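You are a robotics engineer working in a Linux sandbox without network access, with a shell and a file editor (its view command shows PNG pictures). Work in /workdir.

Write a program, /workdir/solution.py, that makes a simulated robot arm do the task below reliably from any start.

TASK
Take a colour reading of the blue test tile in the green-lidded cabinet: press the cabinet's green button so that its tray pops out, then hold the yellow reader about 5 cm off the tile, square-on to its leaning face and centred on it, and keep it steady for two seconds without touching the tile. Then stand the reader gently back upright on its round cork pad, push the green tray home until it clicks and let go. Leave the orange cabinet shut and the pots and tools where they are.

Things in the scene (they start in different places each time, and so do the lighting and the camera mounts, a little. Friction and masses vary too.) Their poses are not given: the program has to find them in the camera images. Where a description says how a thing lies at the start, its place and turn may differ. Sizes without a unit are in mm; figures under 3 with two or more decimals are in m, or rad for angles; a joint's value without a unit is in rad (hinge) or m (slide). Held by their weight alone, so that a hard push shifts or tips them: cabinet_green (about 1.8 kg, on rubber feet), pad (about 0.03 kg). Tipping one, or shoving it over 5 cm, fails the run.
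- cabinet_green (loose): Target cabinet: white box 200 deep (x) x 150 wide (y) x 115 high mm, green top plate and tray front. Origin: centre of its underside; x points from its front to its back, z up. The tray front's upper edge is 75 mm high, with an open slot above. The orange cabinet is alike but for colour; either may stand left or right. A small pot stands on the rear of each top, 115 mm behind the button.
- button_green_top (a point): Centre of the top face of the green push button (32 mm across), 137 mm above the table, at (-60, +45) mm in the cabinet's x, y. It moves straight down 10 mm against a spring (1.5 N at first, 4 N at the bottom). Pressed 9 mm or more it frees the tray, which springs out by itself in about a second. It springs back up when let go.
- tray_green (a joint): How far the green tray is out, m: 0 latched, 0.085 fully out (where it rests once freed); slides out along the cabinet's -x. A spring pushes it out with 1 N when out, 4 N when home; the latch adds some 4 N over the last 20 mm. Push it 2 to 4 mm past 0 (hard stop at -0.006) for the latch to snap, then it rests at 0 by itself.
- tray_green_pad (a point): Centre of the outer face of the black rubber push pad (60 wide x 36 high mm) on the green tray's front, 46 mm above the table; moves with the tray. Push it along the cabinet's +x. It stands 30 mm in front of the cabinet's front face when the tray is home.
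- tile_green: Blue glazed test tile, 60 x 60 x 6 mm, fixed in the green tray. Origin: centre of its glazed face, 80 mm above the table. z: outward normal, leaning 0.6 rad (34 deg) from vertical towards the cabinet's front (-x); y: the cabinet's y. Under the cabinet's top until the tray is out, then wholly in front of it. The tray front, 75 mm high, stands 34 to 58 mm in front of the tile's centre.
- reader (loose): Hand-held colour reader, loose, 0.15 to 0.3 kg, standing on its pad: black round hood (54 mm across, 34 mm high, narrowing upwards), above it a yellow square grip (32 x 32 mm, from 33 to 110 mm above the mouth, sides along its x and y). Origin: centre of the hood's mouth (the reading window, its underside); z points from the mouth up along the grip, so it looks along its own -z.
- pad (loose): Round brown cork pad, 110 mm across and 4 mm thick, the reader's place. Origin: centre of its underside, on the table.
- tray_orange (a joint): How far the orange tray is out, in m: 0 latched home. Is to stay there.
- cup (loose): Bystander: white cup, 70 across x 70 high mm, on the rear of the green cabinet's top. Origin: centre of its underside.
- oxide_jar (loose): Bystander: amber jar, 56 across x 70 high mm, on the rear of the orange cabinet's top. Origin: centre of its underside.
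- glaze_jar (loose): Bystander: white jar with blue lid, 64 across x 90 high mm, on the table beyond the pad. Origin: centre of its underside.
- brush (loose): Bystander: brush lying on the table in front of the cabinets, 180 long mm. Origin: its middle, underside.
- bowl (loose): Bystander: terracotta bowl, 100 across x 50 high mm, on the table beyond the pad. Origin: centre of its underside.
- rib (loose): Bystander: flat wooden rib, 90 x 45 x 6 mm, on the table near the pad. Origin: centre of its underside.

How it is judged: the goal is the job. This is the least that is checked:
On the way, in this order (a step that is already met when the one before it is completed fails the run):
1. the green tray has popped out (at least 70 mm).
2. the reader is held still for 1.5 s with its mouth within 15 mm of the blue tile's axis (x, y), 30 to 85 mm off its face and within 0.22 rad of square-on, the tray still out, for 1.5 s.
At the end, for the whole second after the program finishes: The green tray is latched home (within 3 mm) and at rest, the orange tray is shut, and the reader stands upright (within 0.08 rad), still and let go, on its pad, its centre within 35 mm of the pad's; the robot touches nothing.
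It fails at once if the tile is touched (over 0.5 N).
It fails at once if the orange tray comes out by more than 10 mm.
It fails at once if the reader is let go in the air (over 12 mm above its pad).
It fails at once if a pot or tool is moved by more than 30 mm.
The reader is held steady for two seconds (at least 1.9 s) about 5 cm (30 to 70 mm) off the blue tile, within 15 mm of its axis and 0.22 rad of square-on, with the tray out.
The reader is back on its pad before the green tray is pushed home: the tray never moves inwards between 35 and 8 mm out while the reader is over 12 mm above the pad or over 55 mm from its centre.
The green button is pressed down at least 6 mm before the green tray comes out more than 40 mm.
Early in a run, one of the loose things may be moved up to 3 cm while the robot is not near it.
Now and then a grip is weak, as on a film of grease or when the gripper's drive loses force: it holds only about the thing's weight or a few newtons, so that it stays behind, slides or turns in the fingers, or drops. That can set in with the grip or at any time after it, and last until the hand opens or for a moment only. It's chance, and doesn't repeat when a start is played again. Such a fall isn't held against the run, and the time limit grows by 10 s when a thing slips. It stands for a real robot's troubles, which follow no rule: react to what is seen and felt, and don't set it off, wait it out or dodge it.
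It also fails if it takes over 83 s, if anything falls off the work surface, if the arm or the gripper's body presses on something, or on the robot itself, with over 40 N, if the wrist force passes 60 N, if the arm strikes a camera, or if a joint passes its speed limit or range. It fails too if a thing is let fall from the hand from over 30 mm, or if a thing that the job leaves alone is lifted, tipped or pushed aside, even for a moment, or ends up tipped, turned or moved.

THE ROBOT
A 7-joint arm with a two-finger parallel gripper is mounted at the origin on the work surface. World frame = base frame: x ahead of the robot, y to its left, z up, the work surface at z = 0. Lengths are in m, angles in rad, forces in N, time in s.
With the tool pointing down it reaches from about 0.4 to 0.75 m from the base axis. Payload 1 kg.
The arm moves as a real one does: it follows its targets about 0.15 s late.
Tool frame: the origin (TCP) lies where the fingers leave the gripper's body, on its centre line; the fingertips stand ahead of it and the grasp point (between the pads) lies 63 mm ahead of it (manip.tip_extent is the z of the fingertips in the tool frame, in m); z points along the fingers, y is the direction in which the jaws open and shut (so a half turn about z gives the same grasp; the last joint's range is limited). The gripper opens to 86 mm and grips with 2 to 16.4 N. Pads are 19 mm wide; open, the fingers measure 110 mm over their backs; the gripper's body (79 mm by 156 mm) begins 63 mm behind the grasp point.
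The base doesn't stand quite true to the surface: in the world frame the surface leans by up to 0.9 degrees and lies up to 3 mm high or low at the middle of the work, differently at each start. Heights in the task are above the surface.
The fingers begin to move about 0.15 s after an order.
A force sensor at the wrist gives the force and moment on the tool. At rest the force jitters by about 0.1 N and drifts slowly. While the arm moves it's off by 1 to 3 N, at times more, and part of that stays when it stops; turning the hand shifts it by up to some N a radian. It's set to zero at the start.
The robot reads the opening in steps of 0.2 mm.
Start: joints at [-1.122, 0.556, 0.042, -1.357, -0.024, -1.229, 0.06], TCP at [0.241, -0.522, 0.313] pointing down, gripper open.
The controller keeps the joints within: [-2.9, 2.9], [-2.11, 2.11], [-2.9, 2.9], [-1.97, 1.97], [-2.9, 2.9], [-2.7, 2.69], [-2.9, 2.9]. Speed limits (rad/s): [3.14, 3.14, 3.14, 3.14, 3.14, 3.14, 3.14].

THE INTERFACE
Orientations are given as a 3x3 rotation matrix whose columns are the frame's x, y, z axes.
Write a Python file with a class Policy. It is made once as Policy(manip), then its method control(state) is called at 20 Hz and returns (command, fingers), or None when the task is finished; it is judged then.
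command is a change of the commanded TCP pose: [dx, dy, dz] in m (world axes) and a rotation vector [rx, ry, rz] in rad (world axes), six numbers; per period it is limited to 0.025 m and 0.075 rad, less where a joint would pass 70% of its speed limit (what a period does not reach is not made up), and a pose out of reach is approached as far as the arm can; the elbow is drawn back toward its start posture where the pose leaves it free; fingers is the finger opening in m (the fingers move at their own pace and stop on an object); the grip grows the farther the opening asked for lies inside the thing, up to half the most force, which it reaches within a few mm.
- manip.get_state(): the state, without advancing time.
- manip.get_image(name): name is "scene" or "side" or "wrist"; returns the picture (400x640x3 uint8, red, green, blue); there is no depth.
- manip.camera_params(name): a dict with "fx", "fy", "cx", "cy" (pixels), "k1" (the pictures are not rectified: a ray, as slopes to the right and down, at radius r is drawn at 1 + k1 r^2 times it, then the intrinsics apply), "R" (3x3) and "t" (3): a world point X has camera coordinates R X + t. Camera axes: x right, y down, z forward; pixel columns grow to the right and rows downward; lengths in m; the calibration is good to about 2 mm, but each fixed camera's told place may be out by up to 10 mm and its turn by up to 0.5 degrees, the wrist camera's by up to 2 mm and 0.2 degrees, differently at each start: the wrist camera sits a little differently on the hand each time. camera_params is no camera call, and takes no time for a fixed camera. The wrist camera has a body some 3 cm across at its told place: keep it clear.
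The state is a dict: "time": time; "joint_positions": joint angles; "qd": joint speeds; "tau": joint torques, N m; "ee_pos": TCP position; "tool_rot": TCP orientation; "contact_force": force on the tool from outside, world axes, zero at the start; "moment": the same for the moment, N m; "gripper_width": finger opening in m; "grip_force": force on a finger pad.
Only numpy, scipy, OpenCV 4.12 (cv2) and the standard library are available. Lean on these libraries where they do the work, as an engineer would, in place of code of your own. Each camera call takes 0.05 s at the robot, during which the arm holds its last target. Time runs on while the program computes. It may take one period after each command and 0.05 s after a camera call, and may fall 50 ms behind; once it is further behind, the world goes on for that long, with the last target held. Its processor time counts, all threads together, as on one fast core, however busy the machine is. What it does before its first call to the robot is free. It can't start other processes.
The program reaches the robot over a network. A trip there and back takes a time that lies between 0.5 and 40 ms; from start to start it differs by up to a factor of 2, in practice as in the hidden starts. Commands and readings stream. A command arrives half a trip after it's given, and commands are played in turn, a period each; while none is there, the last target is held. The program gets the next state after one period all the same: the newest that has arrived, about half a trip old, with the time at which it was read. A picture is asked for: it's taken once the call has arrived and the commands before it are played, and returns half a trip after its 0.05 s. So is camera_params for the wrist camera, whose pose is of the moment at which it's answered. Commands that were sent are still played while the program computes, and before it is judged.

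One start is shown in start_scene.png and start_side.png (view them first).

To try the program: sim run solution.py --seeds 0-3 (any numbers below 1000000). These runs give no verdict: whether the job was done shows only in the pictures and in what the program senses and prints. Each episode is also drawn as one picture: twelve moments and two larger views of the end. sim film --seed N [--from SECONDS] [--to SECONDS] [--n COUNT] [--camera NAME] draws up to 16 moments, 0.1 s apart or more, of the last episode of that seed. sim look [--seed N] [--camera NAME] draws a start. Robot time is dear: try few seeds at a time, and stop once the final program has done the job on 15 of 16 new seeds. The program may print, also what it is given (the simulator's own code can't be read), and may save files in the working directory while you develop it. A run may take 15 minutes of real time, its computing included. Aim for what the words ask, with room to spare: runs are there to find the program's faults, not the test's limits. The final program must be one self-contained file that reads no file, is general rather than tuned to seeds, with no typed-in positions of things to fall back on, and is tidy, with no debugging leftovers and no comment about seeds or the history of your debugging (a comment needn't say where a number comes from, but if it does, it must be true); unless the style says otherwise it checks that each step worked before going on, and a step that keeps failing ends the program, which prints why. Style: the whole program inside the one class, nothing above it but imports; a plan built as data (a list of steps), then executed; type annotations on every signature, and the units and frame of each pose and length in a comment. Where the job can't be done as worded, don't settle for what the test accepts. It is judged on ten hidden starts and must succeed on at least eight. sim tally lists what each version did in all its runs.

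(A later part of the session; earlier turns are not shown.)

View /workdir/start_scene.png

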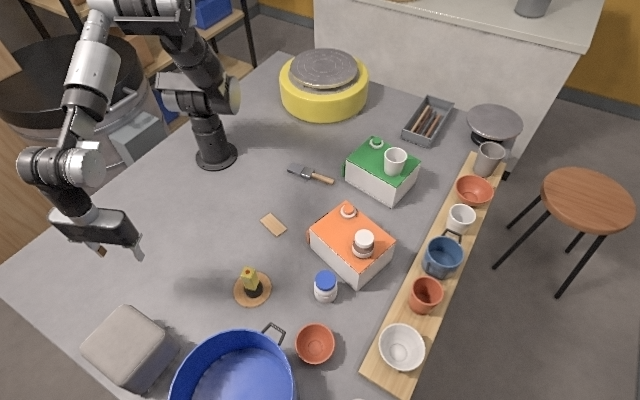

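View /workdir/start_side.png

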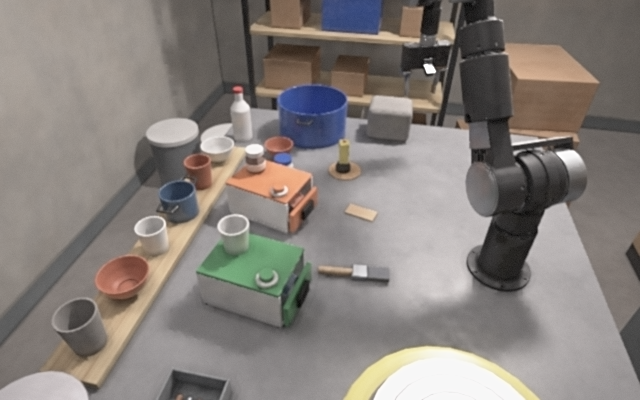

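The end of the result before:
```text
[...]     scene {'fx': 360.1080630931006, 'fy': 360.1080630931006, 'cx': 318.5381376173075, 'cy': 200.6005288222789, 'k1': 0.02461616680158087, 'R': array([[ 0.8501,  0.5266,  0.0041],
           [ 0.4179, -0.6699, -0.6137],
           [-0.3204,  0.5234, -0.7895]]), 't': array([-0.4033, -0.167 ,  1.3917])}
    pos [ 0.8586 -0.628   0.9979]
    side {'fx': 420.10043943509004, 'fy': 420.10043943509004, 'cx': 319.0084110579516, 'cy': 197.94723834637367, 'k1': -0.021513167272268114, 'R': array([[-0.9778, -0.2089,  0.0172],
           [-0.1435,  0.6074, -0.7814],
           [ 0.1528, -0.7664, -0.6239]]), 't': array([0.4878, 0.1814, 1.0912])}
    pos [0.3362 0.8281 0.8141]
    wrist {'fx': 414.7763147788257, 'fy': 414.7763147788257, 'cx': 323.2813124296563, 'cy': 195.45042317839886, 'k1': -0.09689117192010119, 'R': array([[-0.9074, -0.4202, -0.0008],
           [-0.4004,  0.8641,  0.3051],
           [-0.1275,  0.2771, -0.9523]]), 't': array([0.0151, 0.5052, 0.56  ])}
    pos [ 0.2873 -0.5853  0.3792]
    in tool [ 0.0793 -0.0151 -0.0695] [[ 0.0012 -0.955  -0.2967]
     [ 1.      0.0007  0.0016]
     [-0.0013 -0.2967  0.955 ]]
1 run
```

```bash
cd /workdir; cat > dev/probe1.py <<'E'
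import numpy as np, cv2, pickle, time
from scipy.spatial.transform import Rotation as Rot
def back(p,uv,z):
    K=np.array([[p['fx'],0,p['cx']],[0,p['fy'],p['cy']],[0,0,1]])
    xy=cv2.undistortPoints(np.asarray(uv,float).reshape(-1,1,2),K,np.array([p['k1'],0,0,0])).reshape(-1,2)
    d=np.c_[xy,np.ones(len(xy))]@p['R']; c=-p['R'].T@p['t']
    return c+d*((z-c[2])/d[:,2])[:,None]
def down(yaw,tilt=0):
    return Rot.from_euler('z',yaw).as_matrix()@Rot.from_euler('y',-tilt).as_matrix()@np.diag([1.,-1,-1])
class Policy:
    def __init__(self, manip):
        self.m=manip; self.log=[]; self.shots=[]; self.g=self.run(); self.f=0.086
        np.set_printoptions(precision=4,suppress=True)
    def shot(self,n,tag):
        im=self.m.get_image(n); p=self.m.camera_params(n); self.shots.append((tag,n,im,p,self.m.get_state())); return im,p
    def move(self,p,R,T=None):
        d=np.r_[p-self.s['ee_pos'],Rot.from_matrix(R@self.s['tool_rot'].T).as_rotvec()]
        T=T or max(0.5,np.linalg.norm(d[:3])/0.2,np.linalg.norm(d[3:])/0.6)
        n=int(T*20); u=np.linspace(0,1,n+1); u=u*u*(3-2*u)
        for k in np.diff(u): yield d*k
        for _ in range(10): yield np.zeros(6)
        print(round(self.s['time'],2),'err',self.s['ee_pos']-p,Rot.from_matrix(self.s['tool_rot']@R.T).as_rotvec(),'q',self.s['joint_positions'],'F',self.s['contact_force'])
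    def run(self):
        im,p=self.shot('scene','start'); self.shot('side','start'); self.shot('wrist','start')
        h=cv2.cvtColor(im,cv2.COLOR_RGB2HSV)
        m=cv2.inRange(h,(50,60,50),(85,255,255)); n,l,st,ce=cv2.connectedComponentsWithStats(m)
        cab=back(p,ce[1+np.argmax(st[1:,4])],0.115)[0]
        m=cv2.inRange(h,(20,100,80),(35,255,255)); n,l,st,ce=cv2.connectedComponentsWithStats(m)
        for i in range(1,n):
            w=back(p,ce[i],0.08)[0]
            if 60<st[i,4]<600 and 0.3<np.hypot(*w[:2])<0.75 and w[1]<0: rd=w
        print(cab,rd)
        a=np.arctan2(rd[1],rd[0])
        yield from self.move(np.r_[rd[:2],0.30],down(a)); self.shot('wrist','r30')
        yield from self.move(np.r_[rd[:2],0.22],down(a)); self.shot('wrist','r22')
        yield from self.move(np.r_[rd[:2],0.26],down(a+0.8,0.3)); self.shot('wrist','r26t')
        a=np.arctan2(cab[1],cab[0])
        yield from self.move(np.r_[cab[:2],0.34],down(a)); self.shot('wrist','c34')
        e=np.array([np.cos(a),np.sin(a),0])
        yield from self.move(np.r_[cab[:2],0.32]-0.1*e,down(a,0.3)); self.shot('wrist','c32t')
        yield from self.move(np.r_[0,0,0.27]+0.33*e,down(a,0.6)); self.shot('wrist','read'); self.shot('side','read'); self.shot('scene','read')
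        self.f=0
        yield from self.move(np.r_[0,0,0.27]+0.36*e,Rot.from_rotvec(0.5*e).as_matrix()@down(a,0.3)); self.shot('wrist','roll')
        yield from self.move(np.r_[0,0,0.15]+0.33*e,down(a,0.3)); self.shot('wrist','push'); self.shot('side','push'); self.shot('scene','push')
        pickle.dump((self.log,self.shots),open('/workdir/data/p1.pkl','wb'))
    def control(self,s):
        self.s=s; self.log.append(s)
        c=next(self.g,None)
        return None if c is None else (c,self.f)
E
sim run dev/probe1.py --seeds 0; python3 -c "
import pickle,cv2,numpy as np
log,sh=pickle.load(open('data/p1.pkl','rb'))
ims=[cv2.putText(s[2][...,::-1].copy(),s[0],(5,20),0,0.7,(0,0,255),2) for s in sh[3:]]
cv2.imwrite('m1.png',np.vstack([np.hstack(ims[3*k:3*k+3]) for k in range(4)]))
"
```

View /workdir/m1.png

```text
seed 0: ran (16.15 s)
  peaks (forces smoothed over 0.04 s; joint_speed as a share of its limit): {'wrist_N': 2.06, 'joint_speed': 0.7}
  printed:
    [0.5811 0.2998 0.115 ] [ 0.3949 -0.2679  0.08  ]
    2.17 err [-0.0013 -0.0022  0.0036] [-0.0076 -0.0048 -0.0001] q [-0.6198  0.3518  0.0952 -1.7169 -0.0421 -1.0667  0.0859] F [-2.1431  0.2176 -0.5081]
    3.27 err [ 0.0022 -0.0013  0.0002] [-0.0002 -0.0029 -0.0005] q [-0.5721  0.4764  0.0362 -1.8039 -0.0203 -0.859   0.0699] F [-1.5991 -0.0696  0.0539]
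    5.26 err [-0.0017  0.0005 -0.0017] [ 0.0011  0.0039 -0.0011] q [-0.7923  0.3239  0.1698 -1.9064  0.2505 -0.7324 -1.0103] F [-3.5531 -2.1601 -0.7093]
    8.85 err [0.0011 0.0001 0.0012] [-0.001  -0.0029  0.0018] q [ 0.3916  0.6869  0.2549 -1.0316 -0.1645 -1.4391  0.1338] F [-4.2009 -2.7286 -0.3256]
    9.94 err [ 0.0009  0.0001 -0.0006] [-0.0001  0.0018 -0.0003] q [ 0.4882  0.3759  0.0505 -1.6677 -0.0479 -0.801   0.0847] F [-3.8009 -2.6988 -0.8046]
    11.68 err [ 0.0547  0.0197 -0.0044] [-0.0615  0.1877 -0.0316] q [ 1.2966  0.8671 -1.3902 -1.9661  1.3462 -0.9915 -1.1026] F [-3.7656 -2.6562 -0.9722]
    13.22 err [-0.0007 -0.0006 -0.0012] [-0.005   0.0013 -0.0009] q [ 0.9295  0.7046 -1.1614 -1.9603  1.2818 -1.3469 -1.1976] F [-3.9655 -2.4759  0.2957]
    14.61 err [0.0584 0.0178 0.0283] [-0.0104  0.0484  0.0009] q [ 1.1639  1.1834 -1.3966 -1.9656  1.5226 -1.2027 -1.281 ] F [-3.9364 -2.8591 -0.6298]
seed 0 drawn, picture: /workdir/pics/film_2_0.png
1 run
```

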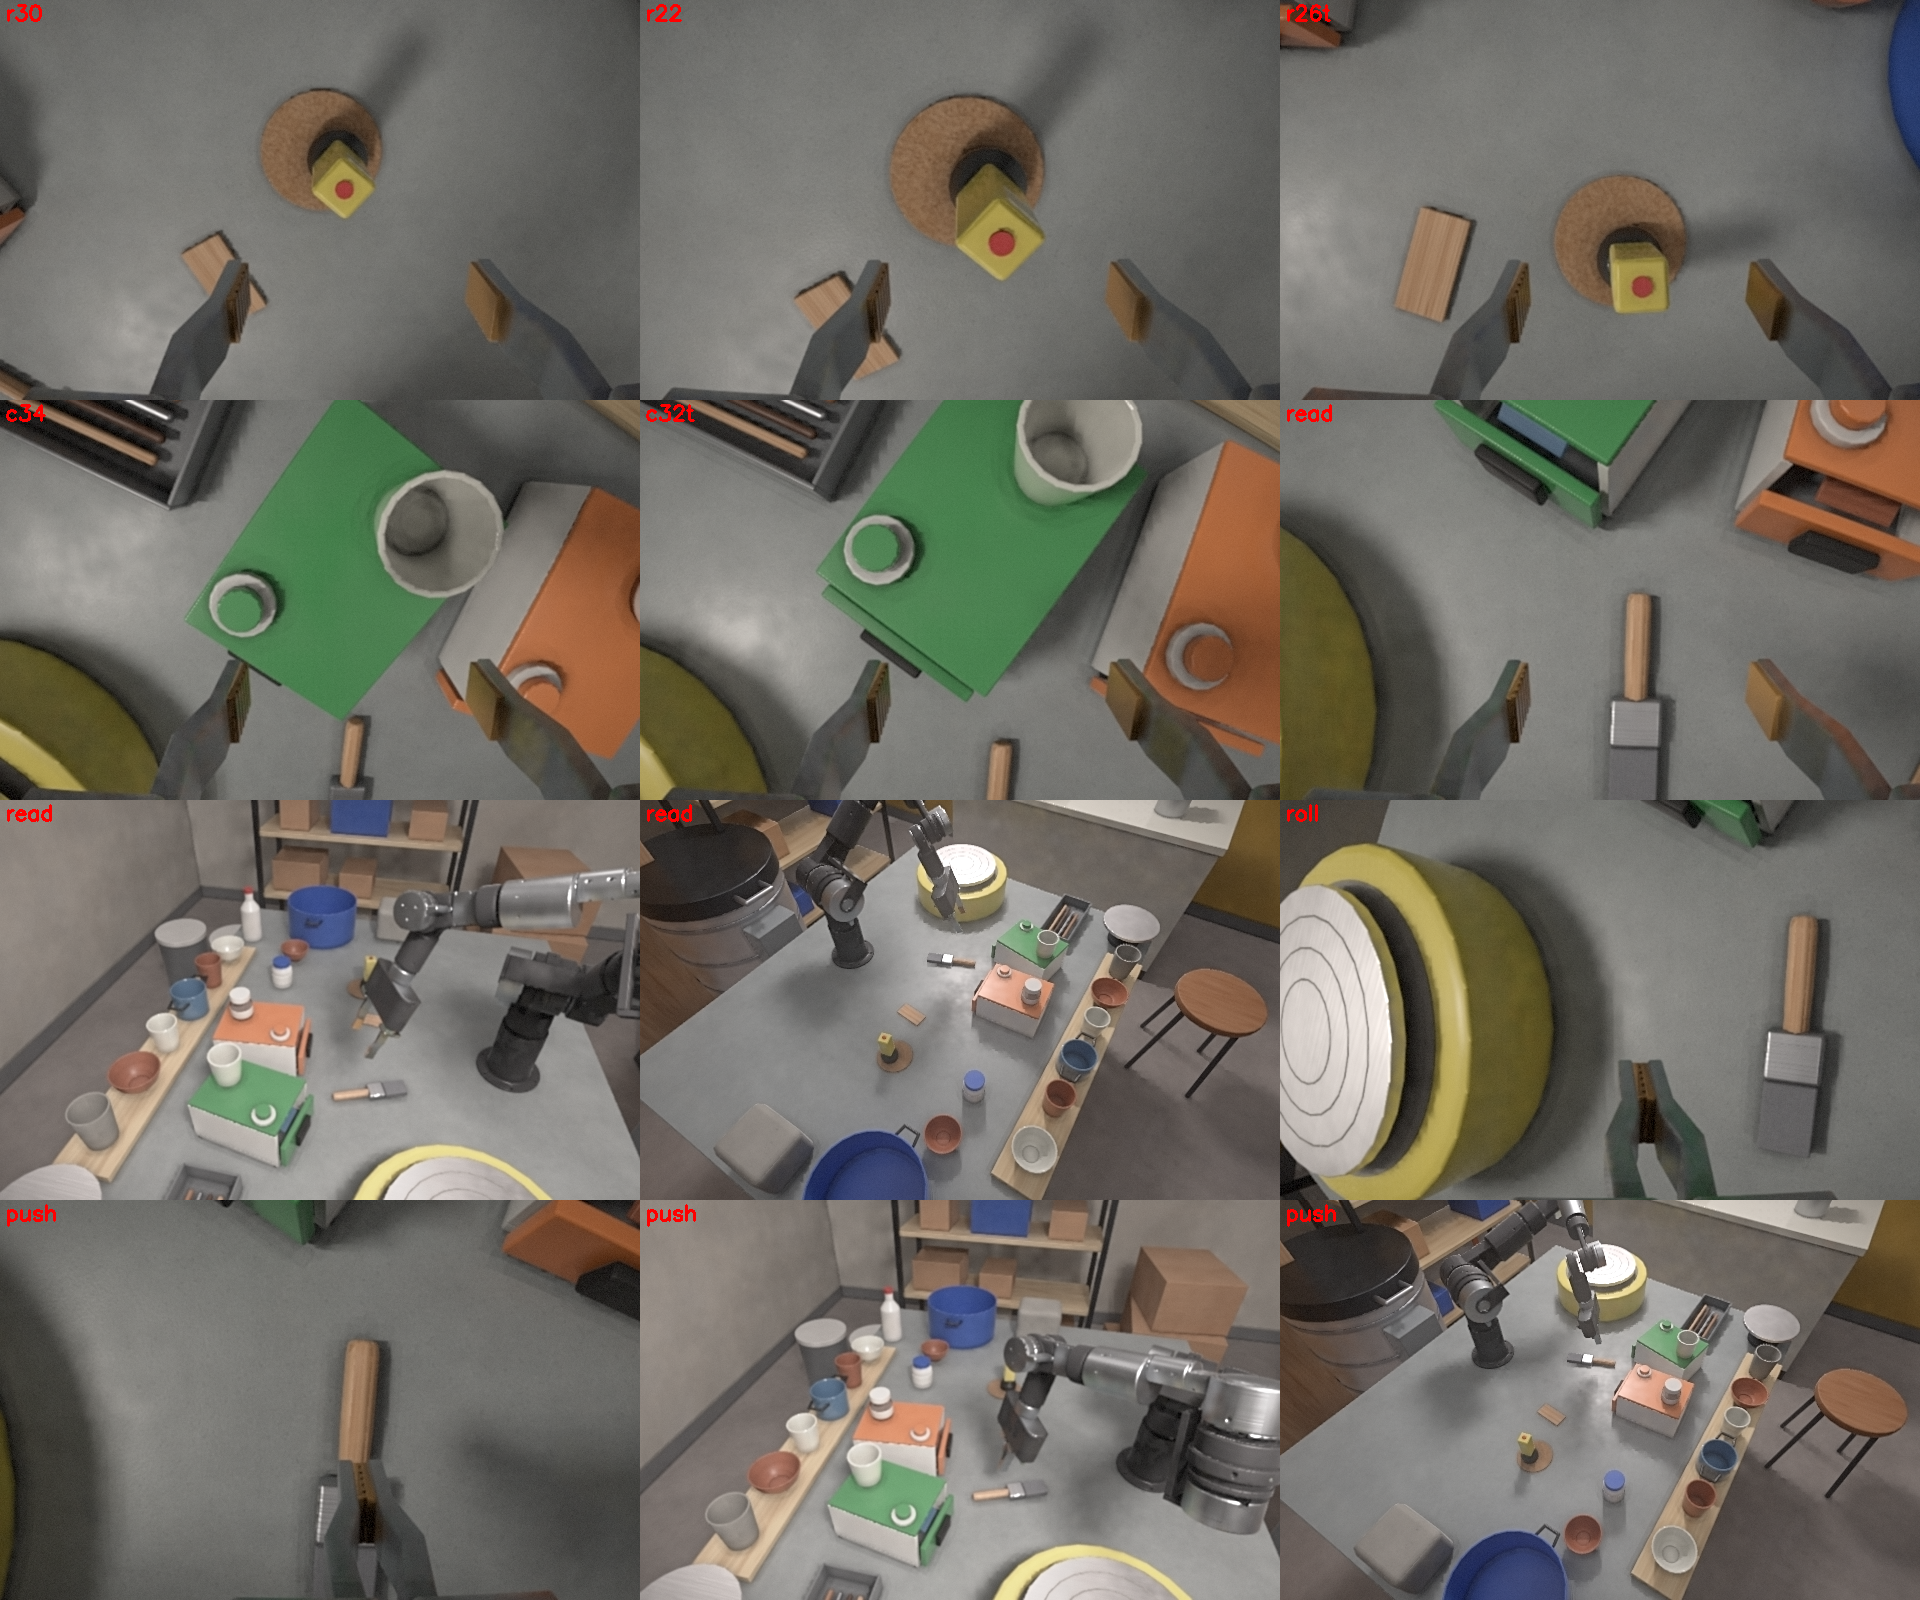

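```bash
cd /workdir; cat > dev/kin.py <<'E'
import pickle,numpy as np
from scipy.spatial.transform import Rotation as Rot
from scipy.optimize import least_squares
np.set_printoptions(precision=4,suppress=True,linewidth=150)
log,sh=pickle.load(open('data/p1.pkl','rb'))
Q=np.array([s['joint_positions'] for s in log])[::2];P=np.array([s['ee_pos'] for s in log])[::2];R=np.array([s['tool_rot'] for s in log])[::2]
def fk(x,Q):
    ax=x[:21].reshape(7,3); ax=ax/np.linalg.norm(ax,axis=1)[:,None]; pt=x[21:42].reshape(7,3)
    p=np.tile(x[42:45],(len(Q),1)); r=Rot.from_rotvec(np.tile(x[45:48],(len(Q),1)))
    for j in range(6,-1,-1):
        rj=Rot.from_rotvec(Q[:,j,None]*ax[j]); p=rj.apply(p-pt[j])+pt[j]; r=rj*r
    return p,r
ax0=np.array([[0,0,1],[0,1,0],[0,0,1],[0,-1,0],[0,0,1],[0,-1,0],[0,0,1.]])
pt0=np.array([[0,0,0],[0,0,.3],[0,0,.3],[0,0,.7],[0,0,.7],[0,0,1.1],[0,0,1.1]])
best=None
for yaw in (0,3.1):
    x0=np.r_[ax0.ravel(),pt0.ravel(),0,0,1.3,0,0,yaw]
    def res(x):
        p,r=fk(x,Q); return np.r_[(p-P).ravel(),0.3*(r*Rot.from_matrix(R).inv()).as_rotvec().ravel(),1e-4*(x-x0)]
    o=least_squares(res,x0,max_nfev=60)
    if best is None or o.cost<best.cost: best=o
x=best.x; print(np.sqrt(np.mean(best.fun**2))); print(x[:21].reshape(7,3),x[21:42].reshape(7,3),x[42:],sep='\n')
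np.save('data/kin.npy',x)
for s in log[::4]: print(round(s['time'],2),s['ee_pos'],s['contact_force'],s['moment'],s['gripper_width'],s['grip_force'])
E
python3 dev/kin.py
```

```text
4.075437125985198e-07
[[ 0. -0.  1.]
 [ 0.  1. -0.]
 [ 0.  0.  1.]
 [-0. -1.  0.]
 [-0.  0.  1.]
 [-0. -1.  0.]
 [-0.  0.  1.]]
[[-0.     -0.     -0.    ]
 [ 0.      0.      0.2822]
 [ 0.      0.0943  0.3   ]
 [ 0.     -0.      0.7353]
 [ 0.      0.0218  0.7   ]
 [ 0.      0.      1.0872]
 [ 0.     -0.0241  1.1   ]]
[ 0.     -0.0241  1.3215  0.      0.      3.1416]
0.0 [ 0.2403 -0.5191  0.3103] [0. 0. 0.] [-0.0021 -0.0014 -0.0032] 0.08549999999999999 0.0
0.42 [ 0.2405 -0.5189  0.3114] [-0.7641 -0.6071  0.104 ] [-0.0308  0.0346 -0.0034] 0.08549999999999999 0.0
0.62 [ 0.2524 -0.5014  0.3121] [-0.9225 -0.0444 -0.5143] [-0.016   0.0234 -0.0035] 0.08549999999999999 0.0
0.82 [ 0.2743 -0.4652  0.3115] [-1.434  -0.5515  0.0584] [-0.0113  0.0264 -0.0028] 0.08549999999999999 0.0
1.02 [ 0.3043 -0.4174  0.31  ] [ 0.557   0.7231 -0.1191] [ 0.0019  0.0288 -0.001 ] 0.08549999999999999 0.0
1.23 [ 0.3359 -0.3664  0.3083] [-0.8687  0.2465 -0.2425] [0.0095 0.0371 0.006 ] 0.08549999999999999 0.0
1.43 [ 0.3644 -0.32    0.3066] [-1.2336 -0.0081 -1.2654] [0.0356 0.0388 0.0058] 0.08549999999999999 0.0
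1.62 [ 0.385  -0.286   0.3053] [-1.3792  1.024   0.4883] [0.0421 0.0367 0.0105] 0.08549999999999999 0.0
1.82 [ 0.3942 -0.2721  0.3044] [-1.7514  0.0468 -0.0685] [0.0203 0.0686 0.0134] 0.08549999999999999 0.0
2.02 [ 0.3946 -0.2705  0.3047] [-1.7138  0.0467 -0.3722] [0.0075 0.0605 0.0032] 0.08549999999999999 0.0
2.32 [ 0.3943 -0.2706  0.3031] [-2.0369  0.2118 -0.0197] [0.0053 0.0719 0.0109] 0.08549999999999999 0.0
2.52 [ 0.3988 -0.273   0.2949] [-1.5432 -0.8635  1.1704] [-0.0339  0.0157  0.0181] 0.08549999999999999 0.0
2.72 [ 0.3989 -0.2713  0.2523] [-1.5328  1.0873 -1.2534] [0.0141 0.0669 0.011 ] 0.08549999999999999 0.0
2.92 [ 0.3982 -0.2698  0.2233] [-1.3878  0.0887 -0.9142] [0.0026 0.0529 0.0152] 0.08549999999999999 0.0
3.12 [ 0.3976 -0.2695  0.2208] [-1.5121 -0.0067 -0.3361] [0.0006 0.0568 0.0064] 0.08549999999999999 0.0
3.41 [ 0.3966 -0.2688  0.2196] [-2.0858 -0.1823 -0.1135] [0.0124 0.0663 0.0118] 0.08549999999999999 0.0
3.61 [ 0.397  -0.2688  0.2191] [-1.8684 -0.208  -0.633 ] [-0.019   0.0565  0.0057] 0.08549999999999999 0.0
3.81 [ 0.3948 -0.2693  0.2208] [-1.9836 -0.7505 -0.5293] [-0.0207  0.0937  0.0069] 0.08549999999999999 0.0
4.01 [ 0.3946 -0.2685  0.2276] [-2.6196  0.1036 -0.4904] [-0.0001  0.1447  0.0155] 0.08549999999999999 0.0
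4.21 [ 0.394  -0.2682  0.2359] [-2.3448 -0.9078 -0.2645] [-0.0154  0.1808  0.0096] 0.08549999999999999 0.0
4.41 [ 0.3933 -0.268   0.2442] [-3.8424 -0.5024 -0.614 ] [-0.0362  0.2377  0.0236] 0.08549999999999999 0.0
4.61 [ 0.3928 -0.268   0.2512] [-3.5223 -1.293  -0.7399] [-0.059  0.276  0.029] 0.08549999999999999 0.0
4.81 [ 0.3929 -0.2685  0.2554] [-3.7435 -2.1606 -0.9837] [-0.0845  0.2882  0.0234] 0.08549999999999999 0.0
5.01 [ 0.3936 -0.2662  0.2563] [-3.4315 -1.8433 -1.0149] [-0.0847  0.2852  0.025 ] 0.08549999999999999 0.0
5.21 [ 0.3928 -0.2672  0.2576] [-3.66   -2.3474 -0.9948] [-0.0991  0.2978  0.0269] 0.08549999999999999 0.0
5.5 [ 0.394  -0.2674  0.2598] [-3.8521 -2.1453 -1.1456] [-0.0888  0.3044  0.0173] 0.08549999999999999 0.0
5.7 [ 0.3974 -0.26    0.26  ] [-3.6599 -2.4913 -1.0204] [-0.1091  0.3024  0.0167] 0.08549999999999999 0.0
5.9 [ 0.4066 -0.2409  0.265 ] [-3.7171 -3.2853 -0.1777] [-0.1183  0.2952  0.009 ] 0.08549999999999999 0.0
6.1 [ 0.417  -0.2095  0.2694] [-3.4879 -1.6796 -0.5191] [-0.0911  0.2968  0.0252] 0.08549999999999999 0.0
6.3 [ 0.4304 -0.169   0.2752] [-4.618  -3.1564 -0.6788] [-0.0952  0.2836  0.0179] 0.08549999999999999 0.0
6.5 [ 0.4425 -0.1204  0.2795] [-5.4259 -2.3098 -1.5307] [-0.0799  0.2936  0.0303] 0.08549999999999999 0.0
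6.7 [ 0.4584 -0.0713  0.2889] [-2.5894 -2.6354 -0.0719] [-0.1075  0.262   0.0317] 0.08549999999999999 0.0
6.9 [ 0.477  -0.0162  0.2991] [-4.5022 -2.4758  0.871 ] [-0.1005  0.2366  0.0278] 0.08549999999999999 0.0
7.1 [0.4958 0.0402 0.3072] [-3.6211 -2.028   0.2187] [-0.0811  0.216   0.0297] 0.08549999999999999 0.0
7.3 [0.5144 0.0957 0.315 ] [-4.019  -2.5568 -0.8032] [-0.0954  0.2011  0.0273] 0.08549999999999999 0.0
7.5 [0.5319 0.1484 0.3223] [-4.1288 -2.1776 -0.1096] [-0.0737  0.1669  0.0397] 0.08549999999999999 0.0
7.7 [0.5477 0.1963 0.3288] [-4.1174 -2.0249 -0.9943] [-0.0711  0.1646  0.0409] 0.08549999999999999 0.0
7.9 [0.5611 0.2372 0.3341] [-3.9287 -1.7036  0.3542] [-0.0611  0.1468  0.0381] 0.08549999999999999 0.0
8.1 [0.5715 0.2691 0.3382] [-3.889  -2.4036  0.2013] [-0.0572  0.133   0.0397] 0.08549999999999999 0.0
8.3 [0.5782 0.29   0.3406] [-3.6721 -2.7311 -0.0293] [-0.0498  0.1295  0.0482] 0.08549999999999999 0.0
8.5 [0.5812 0.2984 0.3412] [-3.8929 -2.5994 -0.2155] [-0.0699  0.1439  0.0496] 0.08549999999999999 0.0
8.7 [0.5815 0.3013 0.3413] [-4.1077 -2.668  -0.1029] [-0.0583  0.1397  0.0413] 0.08549999999999999 0.0
8.99 [0.5821 0.2998 0.341 ] [-4.1953 -2.8544  0.109 ] [-0.0819  0.1409  0.0462] 0.08549999999999999 0.0
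9.19 [0.5735 0.2943 0.3313] [-2.6661 -3.4267 -1.2716] [-0.084   0.0871  0.034 ] 0.08549999999999999 0.0
9.39 [0.5289 0.2743 0.3266] [-5.2578 -3.0921  0.0551] [-0.1147  0.2639  0.042 ] 0.08549999999999999 0.0
9.59 [0.497  0.2569 0.3218] [-4.0627 -3.199  -0.4787] [-0.1831  0.3295  0.0336] 0.08549999999999999 0.0
9.79 [0.4937 0.2548 0.3196] [-4.0269 -2.6924 -0.9736] [-0.1627  0.2883  0.0334] 0.08549999999999999 0.0
10.08 [0.4926 0.2539 0.3196] [-3.8342 -2.6143 -0.7979] [-0.1609  0.2908  0.0373] 0.08549999999999999 0.0
10.28 [0.4869 0.2508 0.318 ] [-3.4352 -2.6796 -0.9645] [-0.1467  0.2437  0.0266] 0.08549999999999999 0.0
10.48 [0.4588 0.2365 0.3117] [-2.8426 -2.5634 -0.7268] [-0.1524  0.2851  0.0374] 0.08549999999999999 0.0
10.68 [0.4173 0.2167 0.3018] [-2.9822 -2.5749 -0.6912] [-0.1843  0.3379  0.0387] 0.08549999999999999 0.0
10.88 [0.3852 0.2011 0.2901] [-4.5829 -2.8605 -1.1608] [-0.2047  0.4125  0.0462] 0.08549999999999999 0.0
11.08 [0.3616 0.1844 0.2757] [-3.7941 -2.8787 -1.8769] [-0.194   0.3309  0.044 ] 0.08549999999999999 0.0
11.28 [0.3479 0.1685 0.2624] [-4.2709 -3.4594 -1.765 ] [-0.2666  0.3484  0.0185] 0.08549999999999999 0.0
11.48 [0.3484 0.171  0.2649] [-3.7076 -2.4472 -1.5854] [-0.1892  0.3187  0.0344] 0.08549999999999999 0.0
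11.68 [0.348  0.171  0.2656] [-3.7656 -2.6562 -0.9722] [-0.1909  0.3305  0.0335] 0.08549999999999999 0.0
12.12 [0.3466 0.1717 0.2647] [-3.6684 -2.0129 -1.0591] [-0.1651  0.332   0.0495] 0.083475 0.0
12.32 [0.3405 0.169  0.2648] [-3.4955 -1.9685 -1.0563] [-0.2183  0.2729  0.0533] 0.05085 0.0
12.52 [0.3303 0.1653 0.2655] [-4.1341 -1.4607 -0.661 ] [-0.2904  0.2117  0.0826] 0.014624999999999999 0.0
12.72 [0.3219 0.1625 0.2666] [-4.2968 -2.7762 -0.2399] [-0.346   0.1511  0.0982] 0.00045 0.0
12.92 [0.3185 0.1628 0.2674] [-4.223  -2.6611 -0.0766] [-0.3552  0.1479  0.111 ] 0.00045 0.0
13.12 [0.319  0.1643 0.2685] [-3.9537 -2.2838  0.3012] [-0.3586  0.1161  0.1005] 0.00045 0.0
13.41 [0.3193 0.1646 0.269 ] [-3.8423 -2.6852  0.0093] [-0.3798  0.11    0.0985] 0.00045 0.0
13.61 [0.322  0.1621 0.2609] [-4.5944 -2.9914 -0.4107] [-0.3931  0.158   0.1083] 0.00045 0.0
13.81 [0.3332 0.1648 0.2327] [-4.7745 -3.1436  0.4406] [-0.2861  0.1658  0.0815] 0.00045 0.0
14.01 [0.3452 0.1694 0.2014] [-4.2699 -2.7279 -0.0037] [-0.2233  0.207   0.0607] 0.00045 0.0
14.21 [0.3517 0.1719 0.1813] [-3.7108 -2.1028 -1.3199] [-0.1436  0.2614  0.0568] 0.00045 0.0
14.41 [0.3524 0.1696 0.1787] [-3.8288 -2.709  -0.911 ] [-0.1508  0.2649  0.0519] 0.00045 0.0
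14.61 [0.3516 0.1691 0.1783] [-3.9364 -2.8591 -0.6298] [-0.1492  0.2627  0.037 ] 0.00045 0.0
```

```bash
cd /workdir; cat > dev/probe2.py <<'E'
import numpy as np, pickle, time
class Policy:
    def __init__(self, manip):
        d={n:(manip.get_image(n),manip.camera_params(n)) for n in ('scene','side','wrist')}
        import os
        k=0
        while os.path.exists(f'/workdir/data/start_{k}.pkl'): k+=1
        pickle.dump(d,open(f'/workdir/data/start_{k}.pkl','wb')); print(k)
    def control(self,s):
        return None
E
sim run dev/probe2.py --seeds 1-14 | grep -v peaks | tr '\n' ' '; ls data
cat > dev/starts.py <<'E'
import pickle,glob,sys,numpy as np,cv2
sys.path.insert(0,'dev')
from probe1 import back
np.set_printoptions(precision=3,suppress=True)
for k in range(14):
    d=pickle.load(open(f'data/start_{k}.pkl','rb'))
    out=[]
    for n in ('scene','side'):
        im,p=d[n]; h=cv2.cvtColor(im,cv2.COLOR_RGB2HSV)
        m=cv2.inRange(h,(50,50,50),(85,255,255)); m=cv2.morphologyEx(m,cv2.MORPH_OPEN,np.ones((3,3))); nn,l,st,ce=cv2.connectedComponentsWithStats(m)
        v,u=np.nonzero(l==1+np.argmax(st[1:,4])); w=back(p,np.c_[u,v],0.115)
        c,sz,a=cv2.minAreaRect(w[:,:2].astype('f4'))
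        if sz[0]<sz[1]: a+=90
        out+= [np.array(c),np.array(sorted(sz)),round(np.radians((a+90)%180-90),2)]
    print(k,*out)
E
python3 dev/starts.py
```

```text
seed 1: ran (1.53 s)   printed:     2 seed 2: ran (1.52 s)   printed:     0 seed 3: ran (1.52 s)   printed:     1 seed 4: ran (1.52 s)   printed:     3 seed 5: ran (1.51 s)   printed:     4 seed 6: ran (1.49 s)   printed:     5 seed 7: ran (1.49 s)   printed:     6 seed 8: ran (1.52 s)   printed:     7 seed 9: ran (1.52 s)   printed:     8 seed 10: ran (1.53 s)   printed:     9 seed 11: ran (1.53 s)   printed:     11 seed 12: ran (1.5 s)   printed:     10 seed 13: ran (1.52 s)   printed:     12 seed 14: ran (1.53 s)   printed:     13 14 run kin.npy
p0.pkl
p1.pkl
start_0.pkl
start_1.pkl
start_10.pkl
start_11.pkl
start_12.pkl
start_13.pkl
start_2.pkl
start_3.pkl
start_4.pkl
start_5.pkl
start_6.pkl
start_7.pkl
start_8.pkl
start_9.pkl
0 [0.621 0.238] [0.152 0.196] -0.12 [0.637 0.242] [0.147 0.205] -0.15
1 [ 0.632 -0.069] [0.199 0.202] 0.03 [0.615 0.002] [0.238 0.251] -1.53
2 [0.677 0.009] [0.16  0.205] 0.17 [0.648 0.069] [0.226 0.231] -1.42
3 [0.667 0.303] [0.153 0.204] -0.16 [0.674 0.307] [0.147 0.202] -0.14
4 [ 0.743 -0.065] [0.073 0.146] 1.07 [ 0.655 -0.035] [0.146 0.199] -0.07
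5 [0.599 0.174] [0.154 0.206] -0.05 [0.601 0.173] [0.154 0.207] -0.04
6 [0.667 0.087] [0.166 0.204] -0.11 [0.675 0.083] [0.149 0.211] -0.1
7 [0.673 0.175] [0.21  0.225] -1.46 [0.655 0.213] [0.157 0.197] 0.07
8 [0.682 0.066] [0.055 0.145] -1.46 [0.612 0.089] [0.146 0.194] 0.13
9 [0.703 0.212] [0.152 0.2  ] -0.14 [0.696 0.221] [0.146 0.197] -0.1
10 [ 0.685 -0.043] [0.156 0.204] -0.12 [ 0.695 -0.032] [0.147 0.181] -0.14
11 [0.539 0.145] [0.148 0.197] -0.17 [0.554 0.162] [0.149 0.199] -0.17
12 [0.602 0.016] [0.044 0.056] -0.64 [0.679 0.06 ] [0.148 0.208] -0.06
13 [ 0.631 -0.007] [0.205 0.208] 0.14 [0.622 0.055] [0.215 0.243] -1.39
```

```bash
cd /workdir; cat > dev/v.py <<'E'
import pickle,cv2,numpy as np
ims=[]
for k in range(14):
    d=pickle.load(open(f'data/start_{k}.pkl','rb'))
    a=d['scene'][0][90:330,220:460,::-1]; b=d['side'][0][130:370,150:390,::-1]
    ims.append(cv2.putText(np.hstack([a,b]).copy(),str(k),(5,20),0,0.7,(0,0,255),2))
ims+= [ims[0]*0]*2
cv2.imwrite('m1.png',np.vstack([np.hstack(ims[4*k:4*k+4]) for k in range(4)]))
E
python3 dev/v.py
```

View /workdir/m1.png

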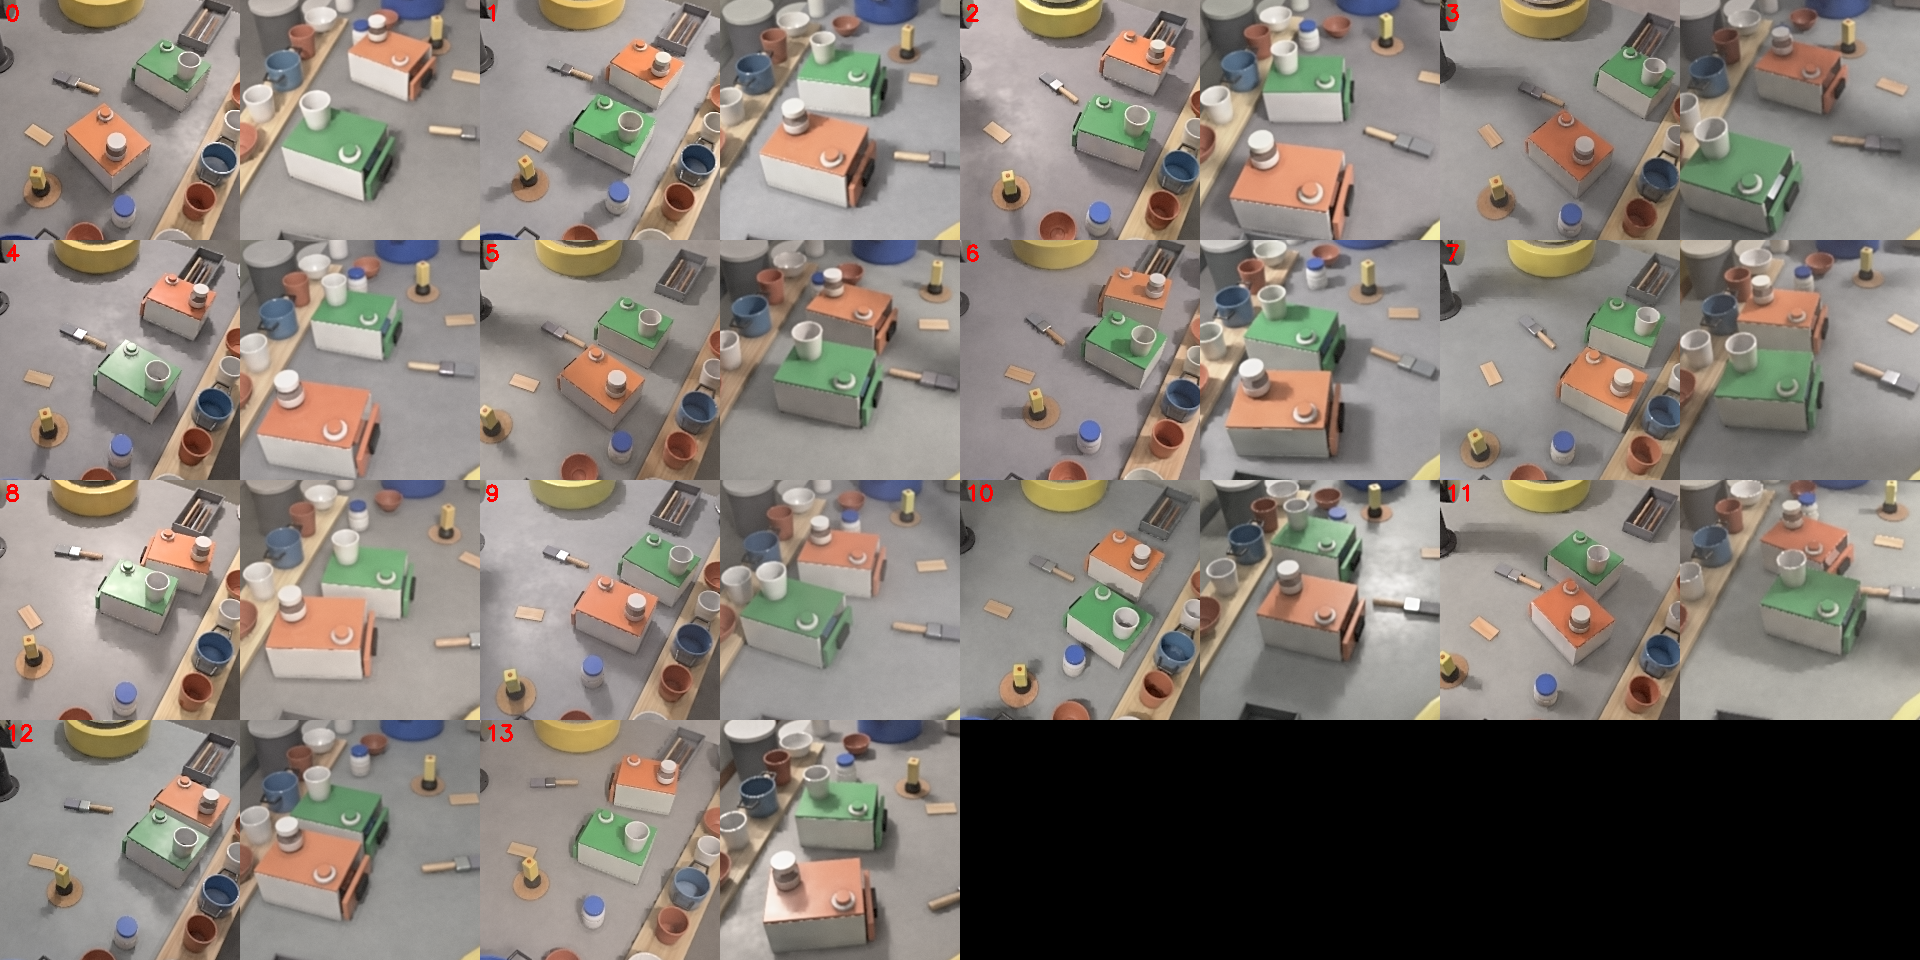

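```bash
cd /workdir; cat > dev/v.py <<'E'
import pickle,cv2,numpy as np
ims=[]
for k in (2,4,7,8,10,12,13,11):
    d=pickle.load(open(f'data/start_{k}.pkl','rb'))
    row=[]
    for n in ('scene','side'):
        f=cv2.GaussianBlur(d[n][0],(0,0),0.8).astype(float); r,g,b=f.transpose(2,0,1)
        gr=(g-np.maximum(r,b))/(g+20); ye=(np.minimum(r,g)-b-1.5*abs(r-g*1.05))/(g+20)
        o=np.dstack([ye*400,gr*1200,ye*400]).clip(0,255).astype('u1')
        row.append(o[:,100:570])
    ims.append(np.hstack(row))
cv2.imwrite('m1.png',np.vstack([np.hstack(ims[2*k:2*k+2]) for k in range(4)]))
log,sh=pickle.load(open('data/p1.pkl','rb'))
a=cv2.resize(sh[4][2][80:300,230:430,::-1],None,fx=3,fy=3,interpolation=cv2.INTER_CUBIC)
b=cv2.resize(sh[8][2][0:220,140:340,::-1],None,fx=3,fy=3,interpolation=cv2.INTER_CUBIC)
c=cv2.resize(sh[2][2][240:400,20:165,::-1],(600,660),interpolation=cv2.INTER_CUBIC)
cv2.imwrite('m2.png',np.hstack([a,b,c]))
h=cv2.cvtColor(sh[4][2],cv2.COLOR_RGB2HSV)
for n,(u,v) in dict(top=(380,238),side=(335,195),side2=(370,190),hood=(345,158),pad=(280,170),dot=(361,243),table=(450,200),rib=(190,300),fpad=(485,300)).items(): print(n,sh[4][2][v,u],h[v,u])
E
python3 dev/v.py
```

View /workdir/m1.png

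View /workdir/m2.png

```text
top [166 148  76] [ 24 138 166]
side [111  94  46] [ 22 149 111]
side2 [97 87 60] [22 97 97]
hood [32 32 30] [30 16 32]
pad [137 106  79] [ 14 108 137]
dot [159  64  61] [  1 157 159]
table [119 120 115] [ 36  11 120]
rib [159 126  99] [ 14  96 159]
fpad [113  87  59] [ 16 122 113]
```

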